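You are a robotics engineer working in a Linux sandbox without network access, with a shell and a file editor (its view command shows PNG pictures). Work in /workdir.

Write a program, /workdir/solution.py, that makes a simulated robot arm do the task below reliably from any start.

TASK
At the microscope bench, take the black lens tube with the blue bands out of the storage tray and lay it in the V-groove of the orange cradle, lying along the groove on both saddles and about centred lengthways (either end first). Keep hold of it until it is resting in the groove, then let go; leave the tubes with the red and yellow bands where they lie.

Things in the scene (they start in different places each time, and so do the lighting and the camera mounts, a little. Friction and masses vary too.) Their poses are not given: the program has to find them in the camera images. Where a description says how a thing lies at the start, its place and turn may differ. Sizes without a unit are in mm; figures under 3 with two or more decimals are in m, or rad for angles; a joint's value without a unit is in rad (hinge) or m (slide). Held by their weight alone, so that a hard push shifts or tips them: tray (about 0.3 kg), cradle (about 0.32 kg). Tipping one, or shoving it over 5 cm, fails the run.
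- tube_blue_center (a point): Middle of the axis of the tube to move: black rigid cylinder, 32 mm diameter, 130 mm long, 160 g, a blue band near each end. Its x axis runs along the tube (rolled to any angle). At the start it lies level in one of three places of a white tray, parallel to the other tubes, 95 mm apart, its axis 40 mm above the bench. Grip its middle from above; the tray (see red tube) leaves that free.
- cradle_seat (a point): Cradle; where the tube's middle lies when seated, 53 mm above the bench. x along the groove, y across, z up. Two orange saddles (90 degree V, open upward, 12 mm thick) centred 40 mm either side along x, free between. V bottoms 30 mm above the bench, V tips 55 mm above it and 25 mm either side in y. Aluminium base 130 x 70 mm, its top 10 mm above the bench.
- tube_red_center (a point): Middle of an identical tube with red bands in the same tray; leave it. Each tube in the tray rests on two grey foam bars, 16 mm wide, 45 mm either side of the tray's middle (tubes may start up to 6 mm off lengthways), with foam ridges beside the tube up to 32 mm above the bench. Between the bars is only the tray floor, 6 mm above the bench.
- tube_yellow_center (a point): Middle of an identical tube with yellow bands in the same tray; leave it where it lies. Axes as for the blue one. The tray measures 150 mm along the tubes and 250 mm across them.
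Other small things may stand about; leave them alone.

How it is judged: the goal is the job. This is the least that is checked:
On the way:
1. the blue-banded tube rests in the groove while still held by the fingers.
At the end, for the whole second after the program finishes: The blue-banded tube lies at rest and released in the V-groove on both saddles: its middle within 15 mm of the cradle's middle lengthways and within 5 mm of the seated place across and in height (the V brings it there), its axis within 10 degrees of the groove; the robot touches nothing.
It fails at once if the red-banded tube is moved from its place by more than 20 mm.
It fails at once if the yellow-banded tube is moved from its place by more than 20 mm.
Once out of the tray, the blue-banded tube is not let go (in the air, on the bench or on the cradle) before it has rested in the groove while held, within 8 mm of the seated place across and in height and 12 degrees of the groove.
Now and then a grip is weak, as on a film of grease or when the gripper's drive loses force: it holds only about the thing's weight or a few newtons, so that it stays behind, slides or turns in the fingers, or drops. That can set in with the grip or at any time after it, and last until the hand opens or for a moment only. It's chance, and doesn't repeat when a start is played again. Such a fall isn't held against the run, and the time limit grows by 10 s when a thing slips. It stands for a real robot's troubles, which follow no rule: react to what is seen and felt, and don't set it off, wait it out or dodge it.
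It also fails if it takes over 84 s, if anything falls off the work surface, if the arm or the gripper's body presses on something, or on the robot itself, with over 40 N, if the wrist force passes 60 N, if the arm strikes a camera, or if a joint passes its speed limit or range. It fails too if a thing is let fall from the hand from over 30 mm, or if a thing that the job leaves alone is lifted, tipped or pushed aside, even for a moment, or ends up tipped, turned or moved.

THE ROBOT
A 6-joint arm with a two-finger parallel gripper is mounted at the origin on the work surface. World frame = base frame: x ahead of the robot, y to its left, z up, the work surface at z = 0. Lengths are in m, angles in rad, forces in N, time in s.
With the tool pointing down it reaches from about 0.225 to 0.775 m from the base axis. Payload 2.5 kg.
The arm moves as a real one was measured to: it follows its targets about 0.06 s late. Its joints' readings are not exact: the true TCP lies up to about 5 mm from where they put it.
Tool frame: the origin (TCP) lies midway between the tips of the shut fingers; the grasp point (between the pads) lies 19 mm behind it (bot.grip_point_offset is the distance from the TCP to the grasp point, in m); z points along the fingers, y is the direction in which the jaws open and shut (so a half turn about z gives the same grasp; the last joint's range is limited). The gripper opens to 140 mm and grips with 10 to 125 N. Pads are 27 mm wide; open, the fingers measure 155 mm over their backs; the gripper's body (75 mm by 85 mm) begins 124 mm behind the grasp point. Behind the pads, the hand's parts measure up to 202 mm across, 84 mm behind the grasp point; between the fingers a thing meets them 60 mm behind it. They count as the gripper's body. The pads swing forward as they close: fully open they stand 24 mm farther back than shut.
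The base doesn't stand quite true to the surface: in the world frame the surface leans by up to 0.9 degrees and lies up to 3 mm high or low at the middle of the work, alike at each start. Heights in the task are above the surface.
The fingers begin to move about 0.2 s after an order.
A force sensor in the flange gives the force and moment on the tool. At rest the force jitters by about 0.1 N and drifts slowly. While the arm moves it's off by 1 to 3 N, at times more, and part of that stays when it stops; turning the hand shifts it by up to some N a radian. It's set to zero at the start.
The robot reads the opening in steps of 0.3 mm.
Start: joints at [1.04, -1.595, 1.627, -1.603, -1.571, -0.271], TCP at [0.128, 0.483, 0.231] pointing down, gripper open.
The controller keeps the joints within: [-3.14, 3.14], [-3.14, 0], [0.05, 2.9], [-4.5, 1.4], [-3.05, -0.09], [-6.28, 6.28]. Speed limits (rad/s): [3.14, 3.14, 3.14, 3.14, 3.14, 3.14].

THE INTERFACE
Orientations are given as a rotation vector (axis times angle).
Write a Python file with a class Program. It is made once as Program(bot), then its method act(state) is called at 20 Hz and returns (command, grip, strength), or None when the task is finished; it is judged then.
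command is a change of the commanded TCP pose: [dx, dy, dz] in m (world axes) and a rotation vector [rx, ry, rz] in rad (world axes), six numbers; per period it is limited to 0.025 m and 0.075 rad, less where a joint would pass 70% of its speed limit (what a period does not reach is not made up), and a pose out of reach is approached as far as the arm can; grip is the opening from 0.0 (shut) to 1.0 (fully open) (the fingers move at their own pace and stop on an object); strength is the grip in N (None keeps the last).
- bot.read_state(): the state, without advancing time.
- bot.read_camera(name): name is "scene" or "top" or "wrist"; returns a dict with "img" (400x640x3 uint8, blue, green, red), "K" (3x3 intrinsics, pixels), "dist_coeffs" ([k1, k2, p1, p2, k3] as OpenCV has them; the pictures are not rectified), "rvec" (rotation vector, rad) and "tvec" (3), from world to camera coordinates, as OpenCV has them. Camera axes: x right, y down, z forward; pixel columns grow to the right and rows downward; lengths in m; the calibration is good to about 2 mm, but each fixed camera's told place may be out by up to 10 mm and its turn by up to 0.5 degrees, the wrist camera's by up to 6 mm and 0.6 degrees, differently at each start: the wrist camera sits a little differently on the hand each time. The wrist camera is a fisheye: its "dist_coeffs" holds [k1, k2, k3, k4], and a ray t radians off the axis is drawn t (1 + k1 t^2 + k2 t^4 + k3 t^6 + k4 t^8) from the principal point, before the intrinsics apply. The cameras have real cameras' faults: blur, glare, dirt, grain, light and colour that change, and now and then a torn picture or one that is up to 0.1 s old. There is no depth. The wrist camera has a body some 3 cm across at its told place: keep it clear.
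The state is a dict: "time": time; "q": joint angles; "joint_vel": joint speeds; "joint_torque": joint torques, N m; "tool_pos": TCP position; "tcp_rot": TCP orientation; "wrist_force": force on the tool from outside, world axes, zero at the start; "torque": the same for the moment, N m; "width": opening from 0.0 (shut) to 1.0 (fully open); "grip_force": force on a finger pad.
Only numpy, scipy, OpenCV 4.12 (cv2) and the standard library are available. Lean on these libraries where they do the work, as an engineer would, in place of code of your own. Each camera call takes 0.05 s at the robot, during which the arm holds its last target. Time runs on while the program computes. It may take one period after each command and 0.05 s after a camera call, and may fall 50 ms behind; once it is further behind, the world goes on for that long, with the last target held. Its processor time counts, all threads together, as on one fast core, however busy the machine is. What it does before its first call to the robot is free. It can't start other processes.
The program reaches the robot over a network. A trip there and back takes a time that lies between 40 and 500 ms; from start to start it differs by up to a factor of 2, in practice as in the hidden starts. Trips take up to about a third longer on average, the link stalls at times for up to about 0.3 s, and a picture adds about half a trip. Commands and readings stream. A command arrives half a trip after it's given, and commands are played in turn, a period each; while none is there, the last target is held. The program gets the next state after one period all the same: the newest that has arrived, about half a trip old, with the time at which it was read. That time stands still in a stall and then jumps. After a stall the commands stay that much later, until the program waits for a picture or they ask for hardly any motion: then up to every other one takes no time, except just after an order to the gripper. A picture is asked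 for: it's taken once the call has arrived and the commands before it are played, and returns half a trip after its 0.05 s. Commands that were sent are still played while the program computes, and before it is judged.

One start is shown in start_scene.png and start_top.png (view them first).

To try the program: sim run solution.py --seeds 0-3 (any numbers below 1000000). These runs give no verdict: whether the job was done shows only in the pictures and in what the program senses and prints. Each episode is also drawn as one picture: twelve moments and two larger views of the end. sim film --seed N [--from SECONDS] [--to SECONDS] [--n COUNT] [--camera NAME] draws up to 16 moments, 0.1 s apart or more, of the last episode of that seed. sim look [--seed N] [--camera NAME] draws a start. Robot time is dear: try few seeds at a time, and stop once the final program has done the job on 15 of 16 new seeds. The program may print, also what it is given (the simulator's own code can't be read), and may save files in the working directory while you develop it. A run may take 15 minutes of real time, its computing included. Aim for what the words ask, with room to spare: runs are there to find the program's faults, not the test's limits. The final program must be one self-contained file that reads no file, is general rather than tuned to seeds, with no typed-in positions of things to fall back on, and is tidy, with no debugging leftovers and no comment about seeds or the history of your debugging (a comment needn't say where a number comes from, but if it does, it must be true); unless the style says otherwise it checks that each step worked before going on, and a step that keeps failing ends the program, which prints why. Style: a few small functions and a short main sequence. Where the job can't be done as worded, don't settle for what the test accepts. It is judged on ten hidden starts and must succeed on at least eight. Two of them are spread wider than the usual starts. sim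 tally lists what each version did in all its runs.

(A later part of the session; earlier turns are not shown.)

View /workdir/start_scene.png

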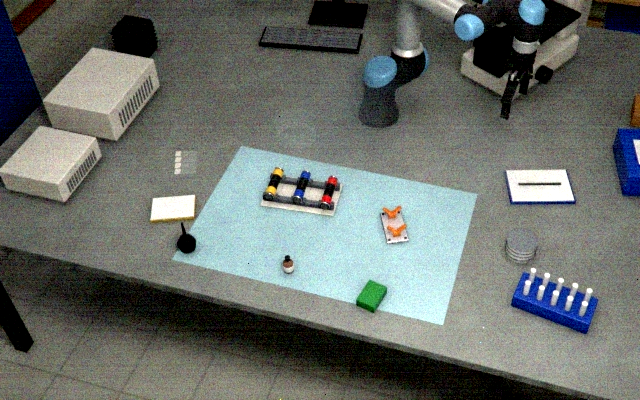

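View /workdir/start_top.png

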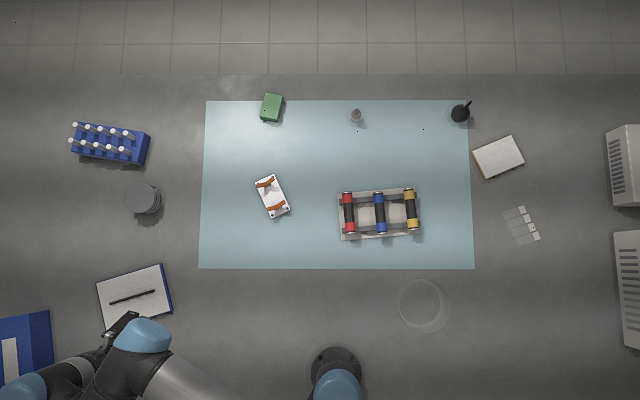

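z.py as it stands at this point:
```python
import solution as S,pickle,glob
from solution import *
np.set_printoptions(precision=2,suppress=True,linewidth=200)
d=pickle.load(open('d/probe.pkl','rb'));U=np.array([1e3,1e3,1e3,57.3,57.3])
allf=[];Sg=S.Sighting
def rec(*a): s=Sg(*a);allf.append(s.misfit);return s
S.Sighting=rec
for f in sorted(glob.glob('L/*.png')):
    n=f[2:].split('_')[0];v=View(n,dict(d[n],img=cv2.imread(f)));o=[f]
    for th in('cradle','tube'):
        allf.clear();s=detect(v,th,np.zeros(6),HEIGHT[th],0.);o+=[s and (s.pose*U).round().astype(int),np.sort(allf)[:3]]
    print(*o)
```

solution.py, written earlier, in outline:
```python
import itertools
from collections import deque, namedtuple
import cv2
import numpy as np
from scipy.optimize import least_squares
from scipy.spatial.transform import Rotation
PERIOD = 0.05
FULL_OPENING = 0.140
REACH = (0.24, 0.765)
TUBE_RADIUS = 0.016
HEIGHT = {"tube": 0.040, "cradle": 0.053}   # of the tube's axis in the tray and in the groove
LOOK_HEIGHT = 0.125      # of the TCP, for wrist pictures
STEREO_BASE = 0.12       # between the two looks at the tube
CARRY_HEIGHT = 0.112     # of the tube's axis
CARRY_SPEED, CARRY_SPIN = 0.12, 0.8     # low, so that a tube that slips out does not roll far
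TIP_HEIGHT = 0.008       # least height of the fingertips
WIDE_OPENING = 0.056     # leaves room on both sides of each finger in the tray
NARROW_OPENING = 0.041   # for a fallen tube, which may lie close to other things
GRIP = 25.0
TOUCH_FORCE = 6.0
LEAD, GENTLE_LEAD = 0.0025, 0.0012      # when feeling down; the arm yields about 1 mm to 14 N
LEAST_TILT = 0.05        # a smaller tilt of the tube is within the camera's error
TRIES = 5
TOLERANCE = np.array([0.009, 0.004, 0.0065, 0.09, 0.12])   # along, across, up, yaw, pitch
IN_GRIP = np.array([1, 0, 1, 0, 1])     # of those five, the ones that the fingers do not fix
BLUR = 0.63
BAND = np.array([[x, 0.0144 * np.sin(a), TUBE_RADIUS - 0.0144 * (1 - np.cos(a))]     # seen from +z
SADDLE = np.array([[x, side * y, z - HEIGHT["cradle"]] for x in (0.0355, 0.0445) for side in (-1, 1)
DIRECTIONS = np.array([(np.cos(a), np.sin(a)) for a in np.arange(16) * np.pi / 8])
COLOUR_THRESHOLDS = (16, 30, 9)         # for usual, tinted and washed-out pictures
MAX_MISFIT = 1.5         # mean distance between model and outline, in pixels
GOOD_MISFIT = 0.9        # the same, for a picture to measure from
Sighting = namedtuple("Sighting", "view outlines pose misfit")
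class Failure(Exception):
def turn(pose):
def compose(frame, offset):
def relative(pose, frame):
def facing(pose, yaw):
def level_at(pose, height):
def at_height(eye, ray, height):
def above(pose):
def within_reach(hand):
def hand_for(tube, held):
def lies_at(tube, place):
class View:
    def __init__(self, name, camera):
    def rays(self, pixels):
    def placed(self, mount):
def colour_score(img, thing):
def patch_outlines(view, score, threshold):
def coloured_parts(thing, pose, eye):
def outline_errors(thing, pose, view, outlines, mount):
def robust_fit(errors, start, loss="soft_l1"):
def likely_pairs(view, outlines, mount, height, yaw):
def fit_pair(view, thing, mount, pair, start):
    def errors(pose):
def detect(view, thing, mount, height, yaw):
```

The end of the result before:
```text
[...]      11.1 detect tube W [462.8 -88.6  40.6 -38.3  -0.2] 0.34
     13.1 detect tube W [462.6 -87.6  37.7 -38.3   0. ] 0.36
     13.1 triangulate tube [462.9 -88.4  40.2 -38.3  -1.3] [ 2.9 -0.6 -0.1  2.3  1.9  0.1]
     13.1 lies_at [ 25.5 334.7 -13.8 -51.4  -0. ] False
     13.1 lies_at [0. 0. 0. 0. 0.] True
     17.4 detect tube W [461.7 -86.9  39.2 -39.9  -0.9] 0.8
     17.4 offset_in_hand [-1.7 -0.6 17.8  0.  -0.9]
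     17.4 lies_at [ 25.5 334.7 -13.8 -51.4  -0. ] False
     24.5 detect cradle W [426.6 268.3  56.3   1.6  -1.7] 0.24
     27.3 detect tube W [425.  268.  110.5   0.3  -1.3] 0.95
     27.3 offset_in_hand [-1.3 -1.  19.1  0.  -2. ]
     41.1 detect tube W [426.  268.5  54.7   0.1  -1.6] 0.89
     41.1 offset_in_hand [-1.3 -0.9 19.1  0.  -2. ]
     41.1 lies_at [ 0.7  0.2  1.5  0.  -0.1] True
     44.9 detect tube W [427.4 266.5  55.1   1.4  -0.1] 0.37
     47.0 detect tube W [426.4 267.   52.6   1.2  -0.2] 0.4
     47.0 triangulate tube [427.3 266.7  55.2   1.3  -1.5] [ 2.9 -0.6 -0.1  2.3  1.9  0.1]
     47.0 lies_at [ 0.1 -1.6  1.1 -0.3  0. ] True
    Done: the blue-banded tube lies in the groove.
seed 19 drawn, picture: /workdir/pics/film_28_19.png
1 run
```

```bash
cd /workdir; sim run solution.py --seeds 200-207
```

```text
seed 200: ran (47.1 s, 0.36 s of it while the program computed)
  peaks (forces smoothed over 0.04 s; joint_speed as a share of its limit): {'wrist_N': 16.15, 'joint_speed': 0.47}
  printed:
    Done: the blue-banded tube lies in the groove.
seed 201: ran (40.63 s, 0.25 s of it while the program computed)
  peaks (forces smoothed over 0.04 s; joint_speed as a share of its limit): {'wrist_N': 16.29, 'joint_speed': 0.52}
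  printed:
    Done: the blue-banded tube lies in the groove.
seed 202: ran (49.74 s, 0.35 s of it while the program computed)
  peaks (forces smoothed over 0.04 s; joint_speed as a share of its limit): {'wrist_N': 18.23, 'joint_speed': 0.53}
  printed:
    Done: the blue-banded tube lies in the groove.
seed 203: ran (42.02 s, 0.12 s of it while the program computed)
  peaks (forces smoothed over 0.04 s; joint_speed as a share of its limit): {'wrist_N': 20.11, 'joint_speed': 0.53}
  printed:
    Done: the blue-banded tube lies in the groove.
seed 204: ran (44.3 s, 0.22 s of it while the program computed)
  peaks (forces smoothed over 0.04 s; joint_speed as a share of its limit): {'wrist_N': 18.44, 'joint_speed': 0.56}
  printed:
    Done: the blue-banded tube lies in the groove.
seed 205: ran (51.51 s, 0.38 s of it while the program computed)
  peaks (forces smoothed over 0.04 s; joint_speed as a share of its limit): {'wrist_N': 11.78, 'joint_speed': 0.43}
  printed:
    Done: the blue-banded tube lies in the groove.
seed 206: ran (40.04 s, 0.33 s of it while the program computed)
  peaks (forces smoothed over 0.04 s; joint_speed as a share of its limit): {'wrist_N': 13.65, 'joint_speed': 0.5}
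  printed:
    Done: the blue-banded tube lies in the groove.
seed 207: ran (50.71 s, 0.55 s of it while the program computed)
  peaks (forces smoothed over 0.04 s; joint_speed as a share of its limit): {'wrist_N': 12.22, 'joint_speed': 0.43}
  printed:
    Done: the blue-banded tube lies in the groove.
seed 200 drawn, picture: /workdir/pics/film_36_200.png
seed 201 drawn, picture: /workdir/pics/film_36_201.png
seed 202 drawn, picture: /workdir/pics/film_36_202.png
seed 203 drawn, picture: /workdir/pics/film_36_203.png
seed 204 drawn, picture: /workdir/pics/film_36_204.png
seed 205 drawn, picture: /workdir/pics/film_36_205.png
seed 206 drawn, picture: /workdir/pics/film_36_206.png
seed 207 drawn, picture: /workdir/pics/film_36_207.png
8 run
```

```bash
cd /workdir; sim run solution.py --seeds 208-215 | grep -v drawn
cat > ends.py <<'E'
import cv2,glob,sys,numpy as np
t=[]
for s in range(200,216):
    im=cv2.imread(glob.glob(f'pics/film_*_{s}.png')[0])
    w=cv2.resize(im[675+120:675+330,220:370],(210,294));top=cv2.resize(im[675+90:675+330,740:1080],(416,294))
    x=np.hstack([w,top]);cv2.putText(x,str(s),(4,18),0,.6,(0,0,255),2);t.append(x)
t+= [0*t[0]]*2
cv2.imwrite('m.png',np.vstack([np.hstack(t[i:i+3]) for i in range(0,18,3)]))
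E
python3 ends.py; sim tally | tail -30
```

View /workdir/m.png

```text
seed 208: ran (45.53 s, 0.12 s of it while the program computed)
  peaks (forces smoothed over 0.04 s; joint_speed as a share of its limit): {'wrist_N': 7.91, 'joint_speed': 0.5}
  printed:
    Done: the blue-banded tube lies in the groove.
seed 209: ran (39.96 s)
  peaks (forces smoothed over 0.04 s; joint_speed as a share of its limit): {'wrist_N': 15.27, 'joint_speed': 0.55}
  printed:
    Done: the blue-banded tube lies in the groove.
seed 210: ran (46.62 s)
  peaks (forces smoothed over 0.04 s; joint_speed as a share of its limit): {'wrist_N': 11.13, 'joint_speed': 0.48}
  printed:
    Done: the blue-banded tube lies in the groove.
seed 211: ran (46.88 s, 0.11 s of it while the program computed)
  peaks (forces smoothed over 0.04 s; joint_speed as a share of its limit): {'wrist_N': 16.49, 'joint_speed': 0.51}
  printed:
    Done: the blue-banded tube lies in the groove.
seed 212: ran (46.35 s, 0.42 s of it while the program computed)
  peaks (forces smoothed over 0.04 s; joint_speed as a share of its limit): {'wrist_N': 20.42, 'joint_speed': 0.58}
  printed:
    Done: the blue-banded tube lies in the groove.
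seed 213: ran (45.93 s, 0.16 s of it while the program computed)
  peaks (forces smoothed over 0.04 s; joint_speed as a share of its limit): {'wrist_N': 13.25, 'joint_speed': 0.44}
  printed:
    Done: the blue-banded tube lies in the groove.
seed 214: ran (71.29 s, 4.74 s of it while the program computed)
  peaks (forces smoothed over 0.04 s; joint_speed as a share of its limit): {'wrist_N': 1.93, 'joint_speed': 0.48}
  printed:
    Measuring the cradle failed: the wrist camera does not see the cradle.
    Measuring the cradle failed: the wrist camera does not see the cradle.
    Measuring the cradle failed: the wrist camera does not see the cradle.
    Measuring the cradle failed: the wrist camera does not see the cradle.
    Measuring the cradle failed: the wrist camera does not see the cradle.
    Giving up: the cradle cannot be measured.
seed 215: ran (39.87 s, 0.2 s of it while the program computed)
  peaks (forces smoothed over 0.04 s; joint_speed as a share of its limit): {'wrist_N': 18.2, 'joint_speed': 0.53}
  printed:
    Done: the blue-banded tube lies in the groove.
8 run
versions 1-8: 17 runs
version 9, dev.py: 1 runs, on seeds 11; peak wrist force 18 N, highest fall 22 mm, largest shift of a thing to be left alone 0 mm
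version 10, dev.py: 1 runs, on seeds 10; peak wrist force 14 N, highest fall 49 mm, largest shift of a thing to be left alone 0 mm
version 11, dev.py: 1 runs, on seeds 12; peak wrist force 13 N, highest fall 27 mm, largest shift of a thing to be left alone 27 mm
version 12, dev.py: 1 runs, on seeds 13; peak wrist force 28 N, highest fall 22 mm, largest shift of a thing to be left alone 0 mm
version 13, dev.py: 1 runs, on seeds 14; peak wrist force 13 N, highest fall 42 mm, largest shift of a thing to be left alone 0 mm
version 14, dev.py: 1 runs, on seeds 123; peak wrist force 13 N, highest fall 33 mm, largest shift of a thing to be left alone 0 mm
version 15, dev.py: 1 runs, on seeds 15; peak wrist force 12 N, highest fall 56 mm, largest shift of a thing to be left alone 0 mm
version 16, dev.py: 1 runs, on seeds 16; peak wrist force 14 N, highest fall 76 mm, largest shift of a thing to be left alone 0 mm
version 17, dev.py: 1 runs, on seeds 17; peak wrist force 18 N, highest fall 0 mm, largest shift of a thing to be left alone 0 mm
version 18, dev.py: 1 runs, on seeds 18; peak wrist force 19 N, highest fall 76 mm, largest shift of a thing to be left alone 0 mm
version 19, dev.py: 1 runs, on seeds 19; peak wrist force 16 N, highest fall 0 mm, largest shift of a thing to be left alone 0 mm
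version 20, solution.py as it stands: 16 runs, on seeds 200-215; peak wrist force 20 N, highest fall 0 mm, largest shift of a thing to be left alone 0 mm
```

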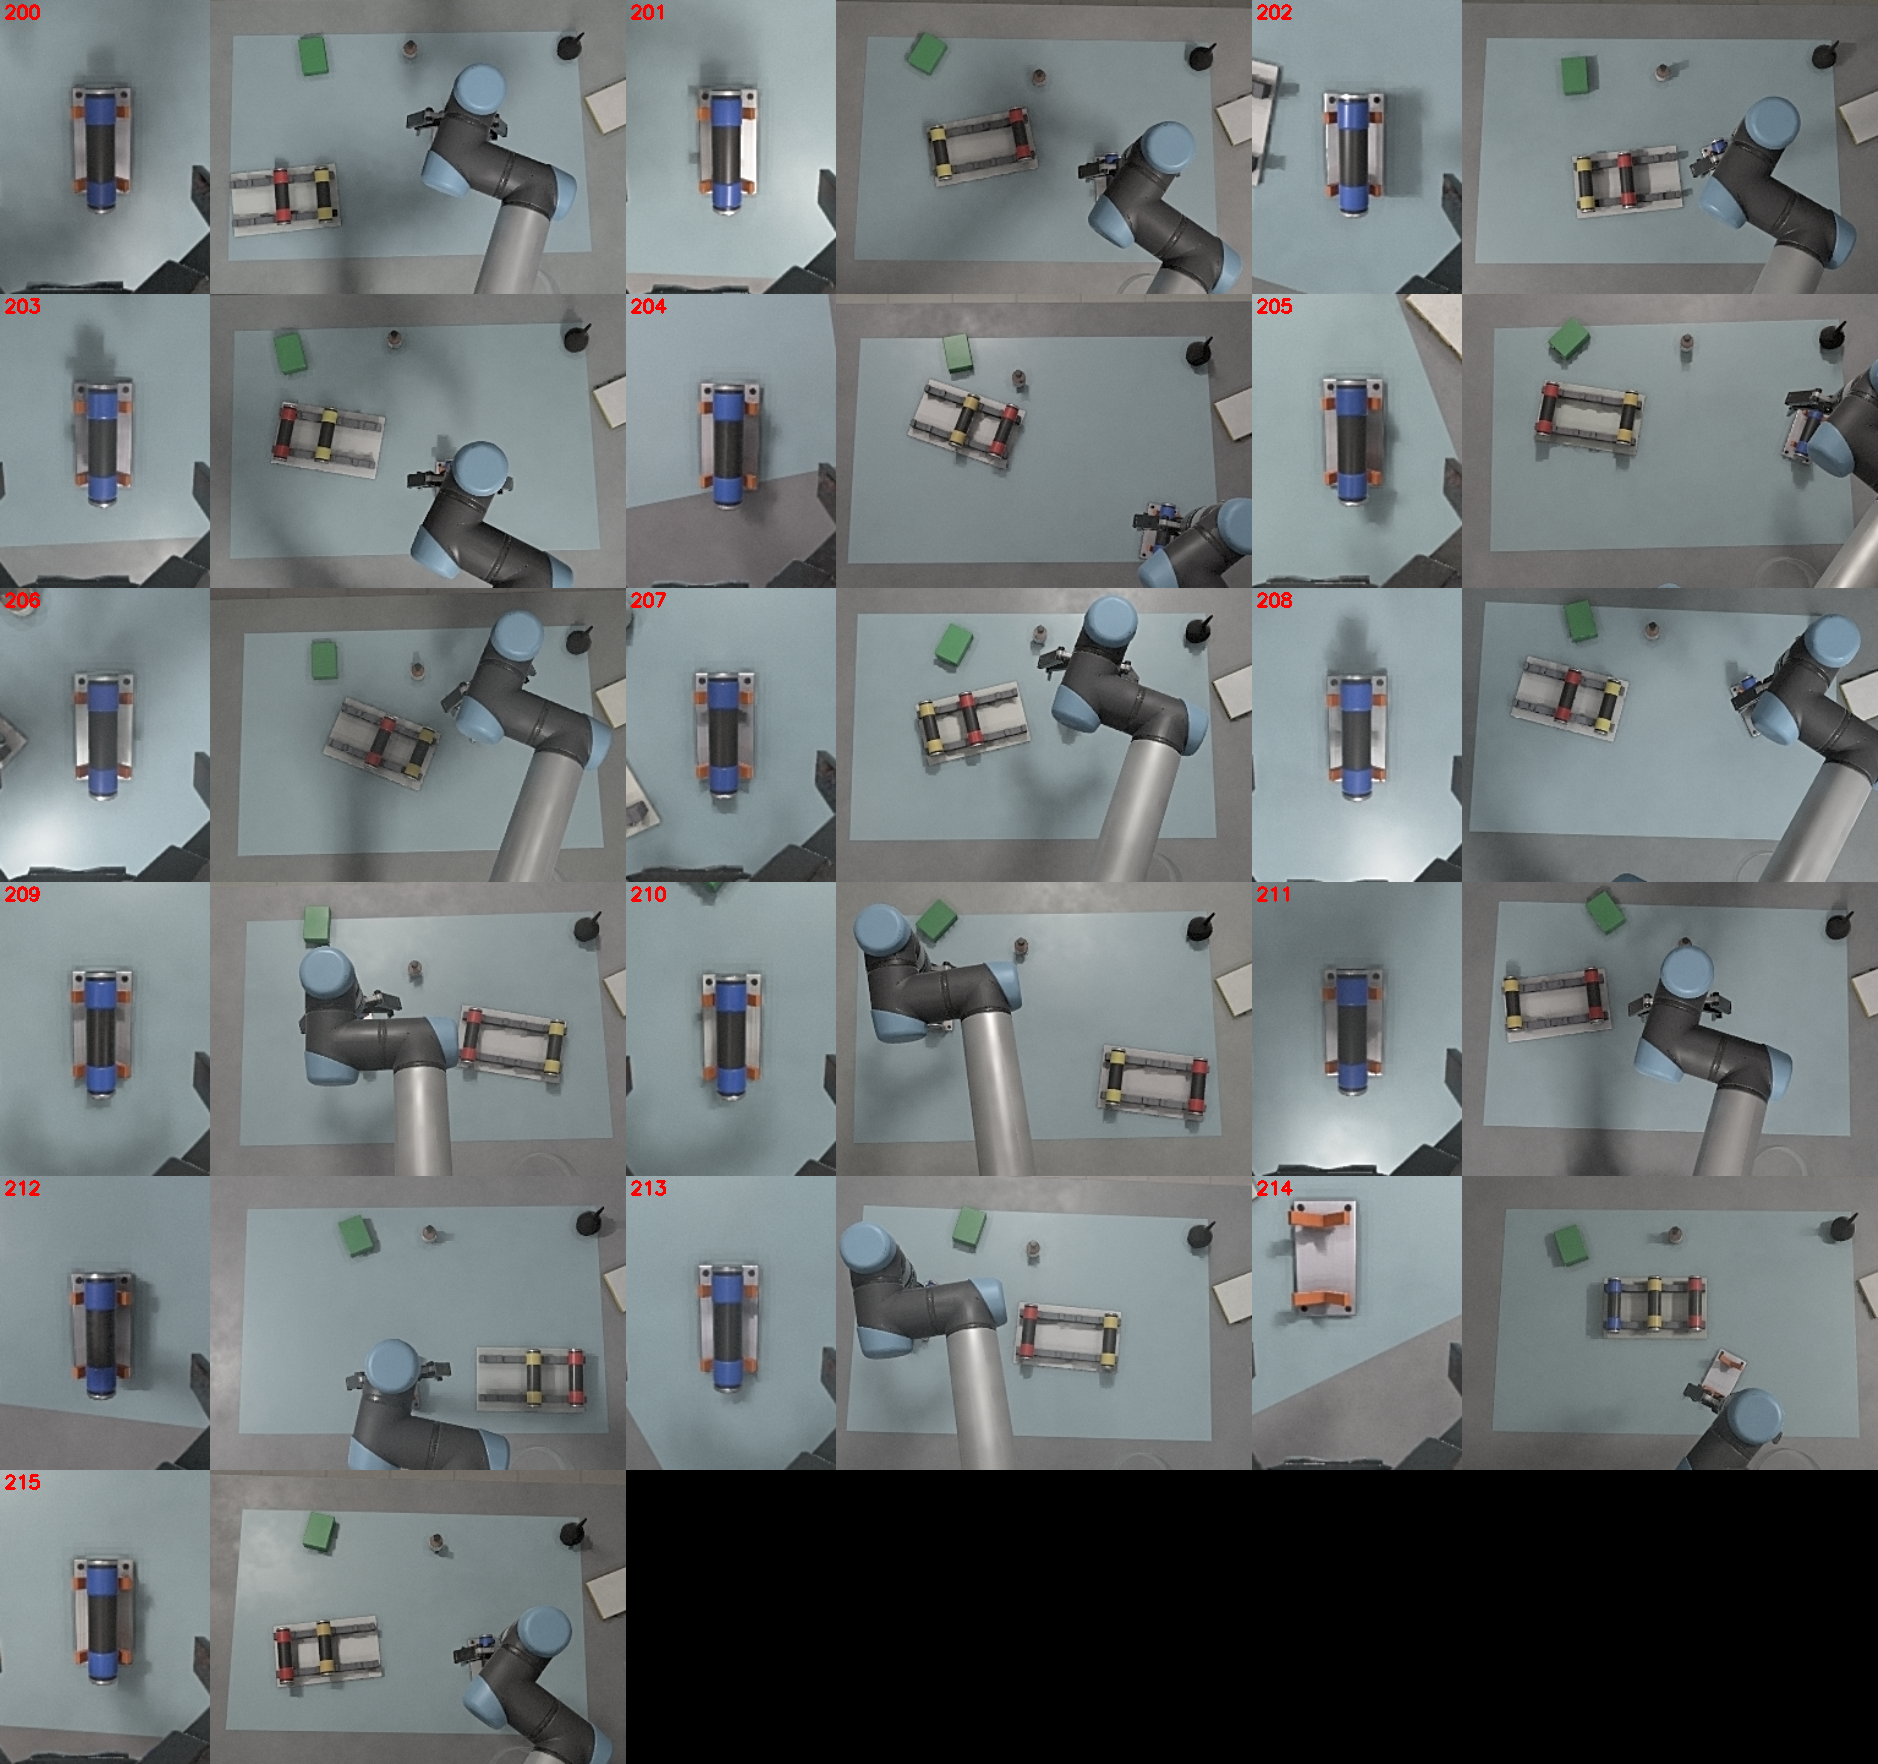

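```bash
cd /workdir; cat > z.py <<'E'
import pickle,cv2,numpy as np
P,tr=pickle.load(open('d/r_c84e536c.pkl','rb'))
W=[P[i][1]['img'][40:330,130:630] for i in (16,17,18)]
cv2.imwrite('m.png',np.hstack([cv2.resize(w,None,fx=1.25,fy=1.25) for w in W]))
E
python3 z.py; sim film --seed 12 --from 47 --to 55 --n 16 --camera wrist; sim tally --help
(cat solution.py hook.py; echo 'TRIES=1') > dev.py; sim run dev.py --seeds 214
```

View /workdir/m.png

View /workdir/pics/film_20_12.png

```text
picture: /workdir/pics/part_3_12.png
usage: sim tally [-h] [program]

positional arguments:
  program

options:
  -h, --help  show this help message and exit
seed 214: ran (17.11 s, 1.07 s of it while the program computed)
  peaks (forces smoothed over 0.04 s; joint_speed as a share of its limit): {'wrist_N': 1.47, 'joint_speed': 0.48}
  printed:
      0.1 detect cradle F [ 431.5 -114.4   52.9  152.9    0.2] 0.56
      1.2 detect tube F [597.  137.6  40.    0.7   0.1] 0.47
      5.0 detect cradle W [ 437.1 -110.9   49.2  152.4   -2.5] 0.47
      9.4 detect cradle W None None
     11.4 detect cradle W None None
     13.4 detect cradle W [ 434.2 -116.5   55.6  -28.2    0.6] 0.93
    Measuring the cradle failed: the wrist camera does not see the cradle.
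     14.8 detect cradle F [ 432.4 -112.9   52.9  -29.1   -0.2] 1.19
    Giving up: the cradle cannot be measured.
    log d/r_e7bd808b.pkl
seed 214 drawn, picture: /workdir/pics/film_45_214.png
1 run
```

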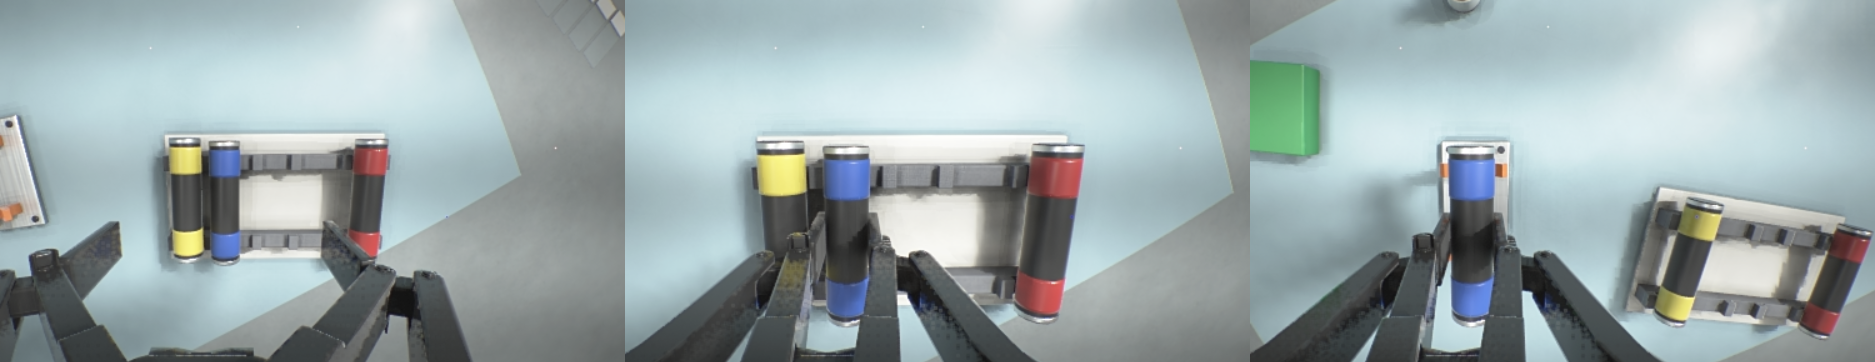

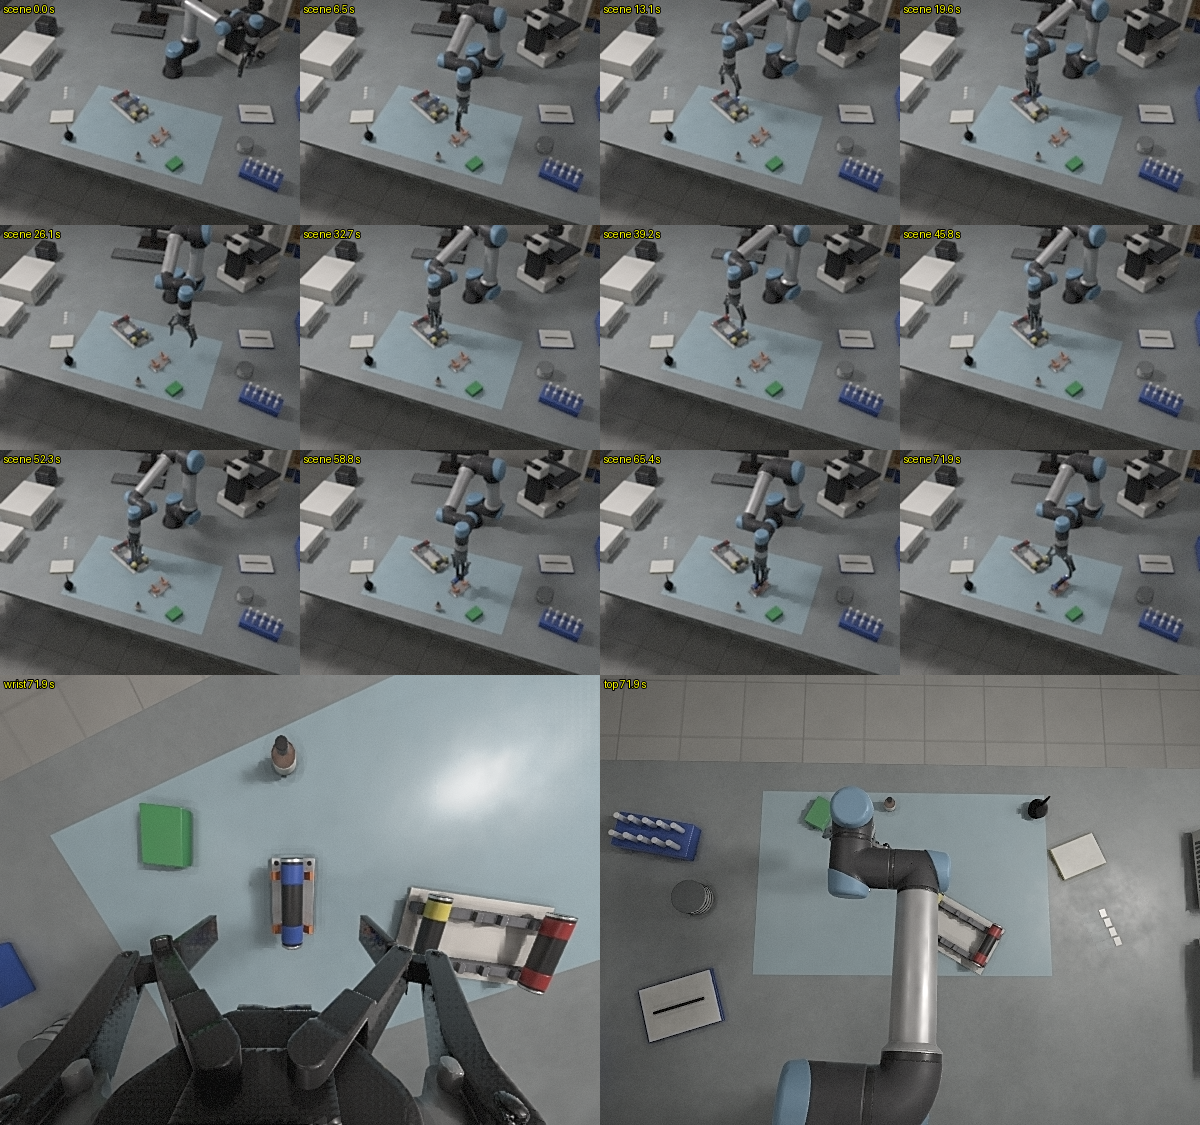

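View /workdir/pics/part_3_12.png

```bash
cd /workdir; sim film --seed 12 --from 19.7 --to 21.2 --n 16 --camera wrist; cat > z.py <<'E'
import pickle,cv2,numpy as np
from solution import *
P,tr=pickle.load(open('d/r_e7bd808b.pkl','rb'));a=[];b=[]
for n,c,st in P:
    if n!='wrist': continue
    v=View(n,c);sc=colour_score(v.img,'cradle');f=lambda im:cv2.resize(im[60:280,240:400],None,fx=2.8,fy=2.8,interpolation=cv2.INTER_NEAREST)
    i1=f(v.img);i2=f(cv2.cvtColor(np.clip(sc*2+50,0,255).astype(np.uint8),8))
    for o in patch_outlines(v,sc,16):
        px=cv2.fisheye.distortPoints(o[:,None],v.K,v.dist)[:,0]
        for p in np.int32((px-(240,60)+.5)*2.8): cv2.circle(i2,tuple(map(int,p)),0,(0,255,0))
    a.append(i1);b.append(i2)
cv2.imwrite('m.png',np.vstack([np.hstack(a),np.hstack(b)]))
E
python3 z.py
```

View /workdir/m.png

View /workdir/pics/part_4_12.png

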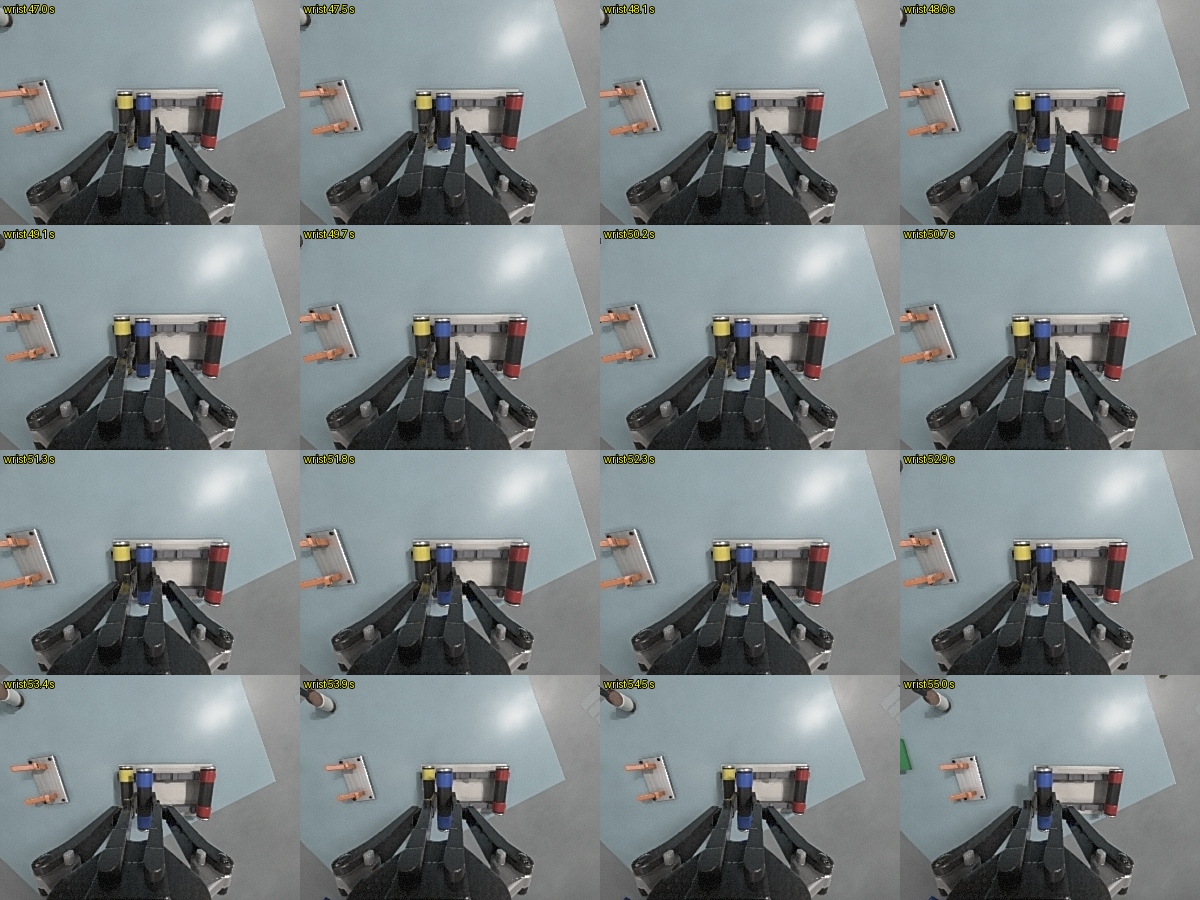

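```text
picture: /workdir/pics/part_4_12.png
```

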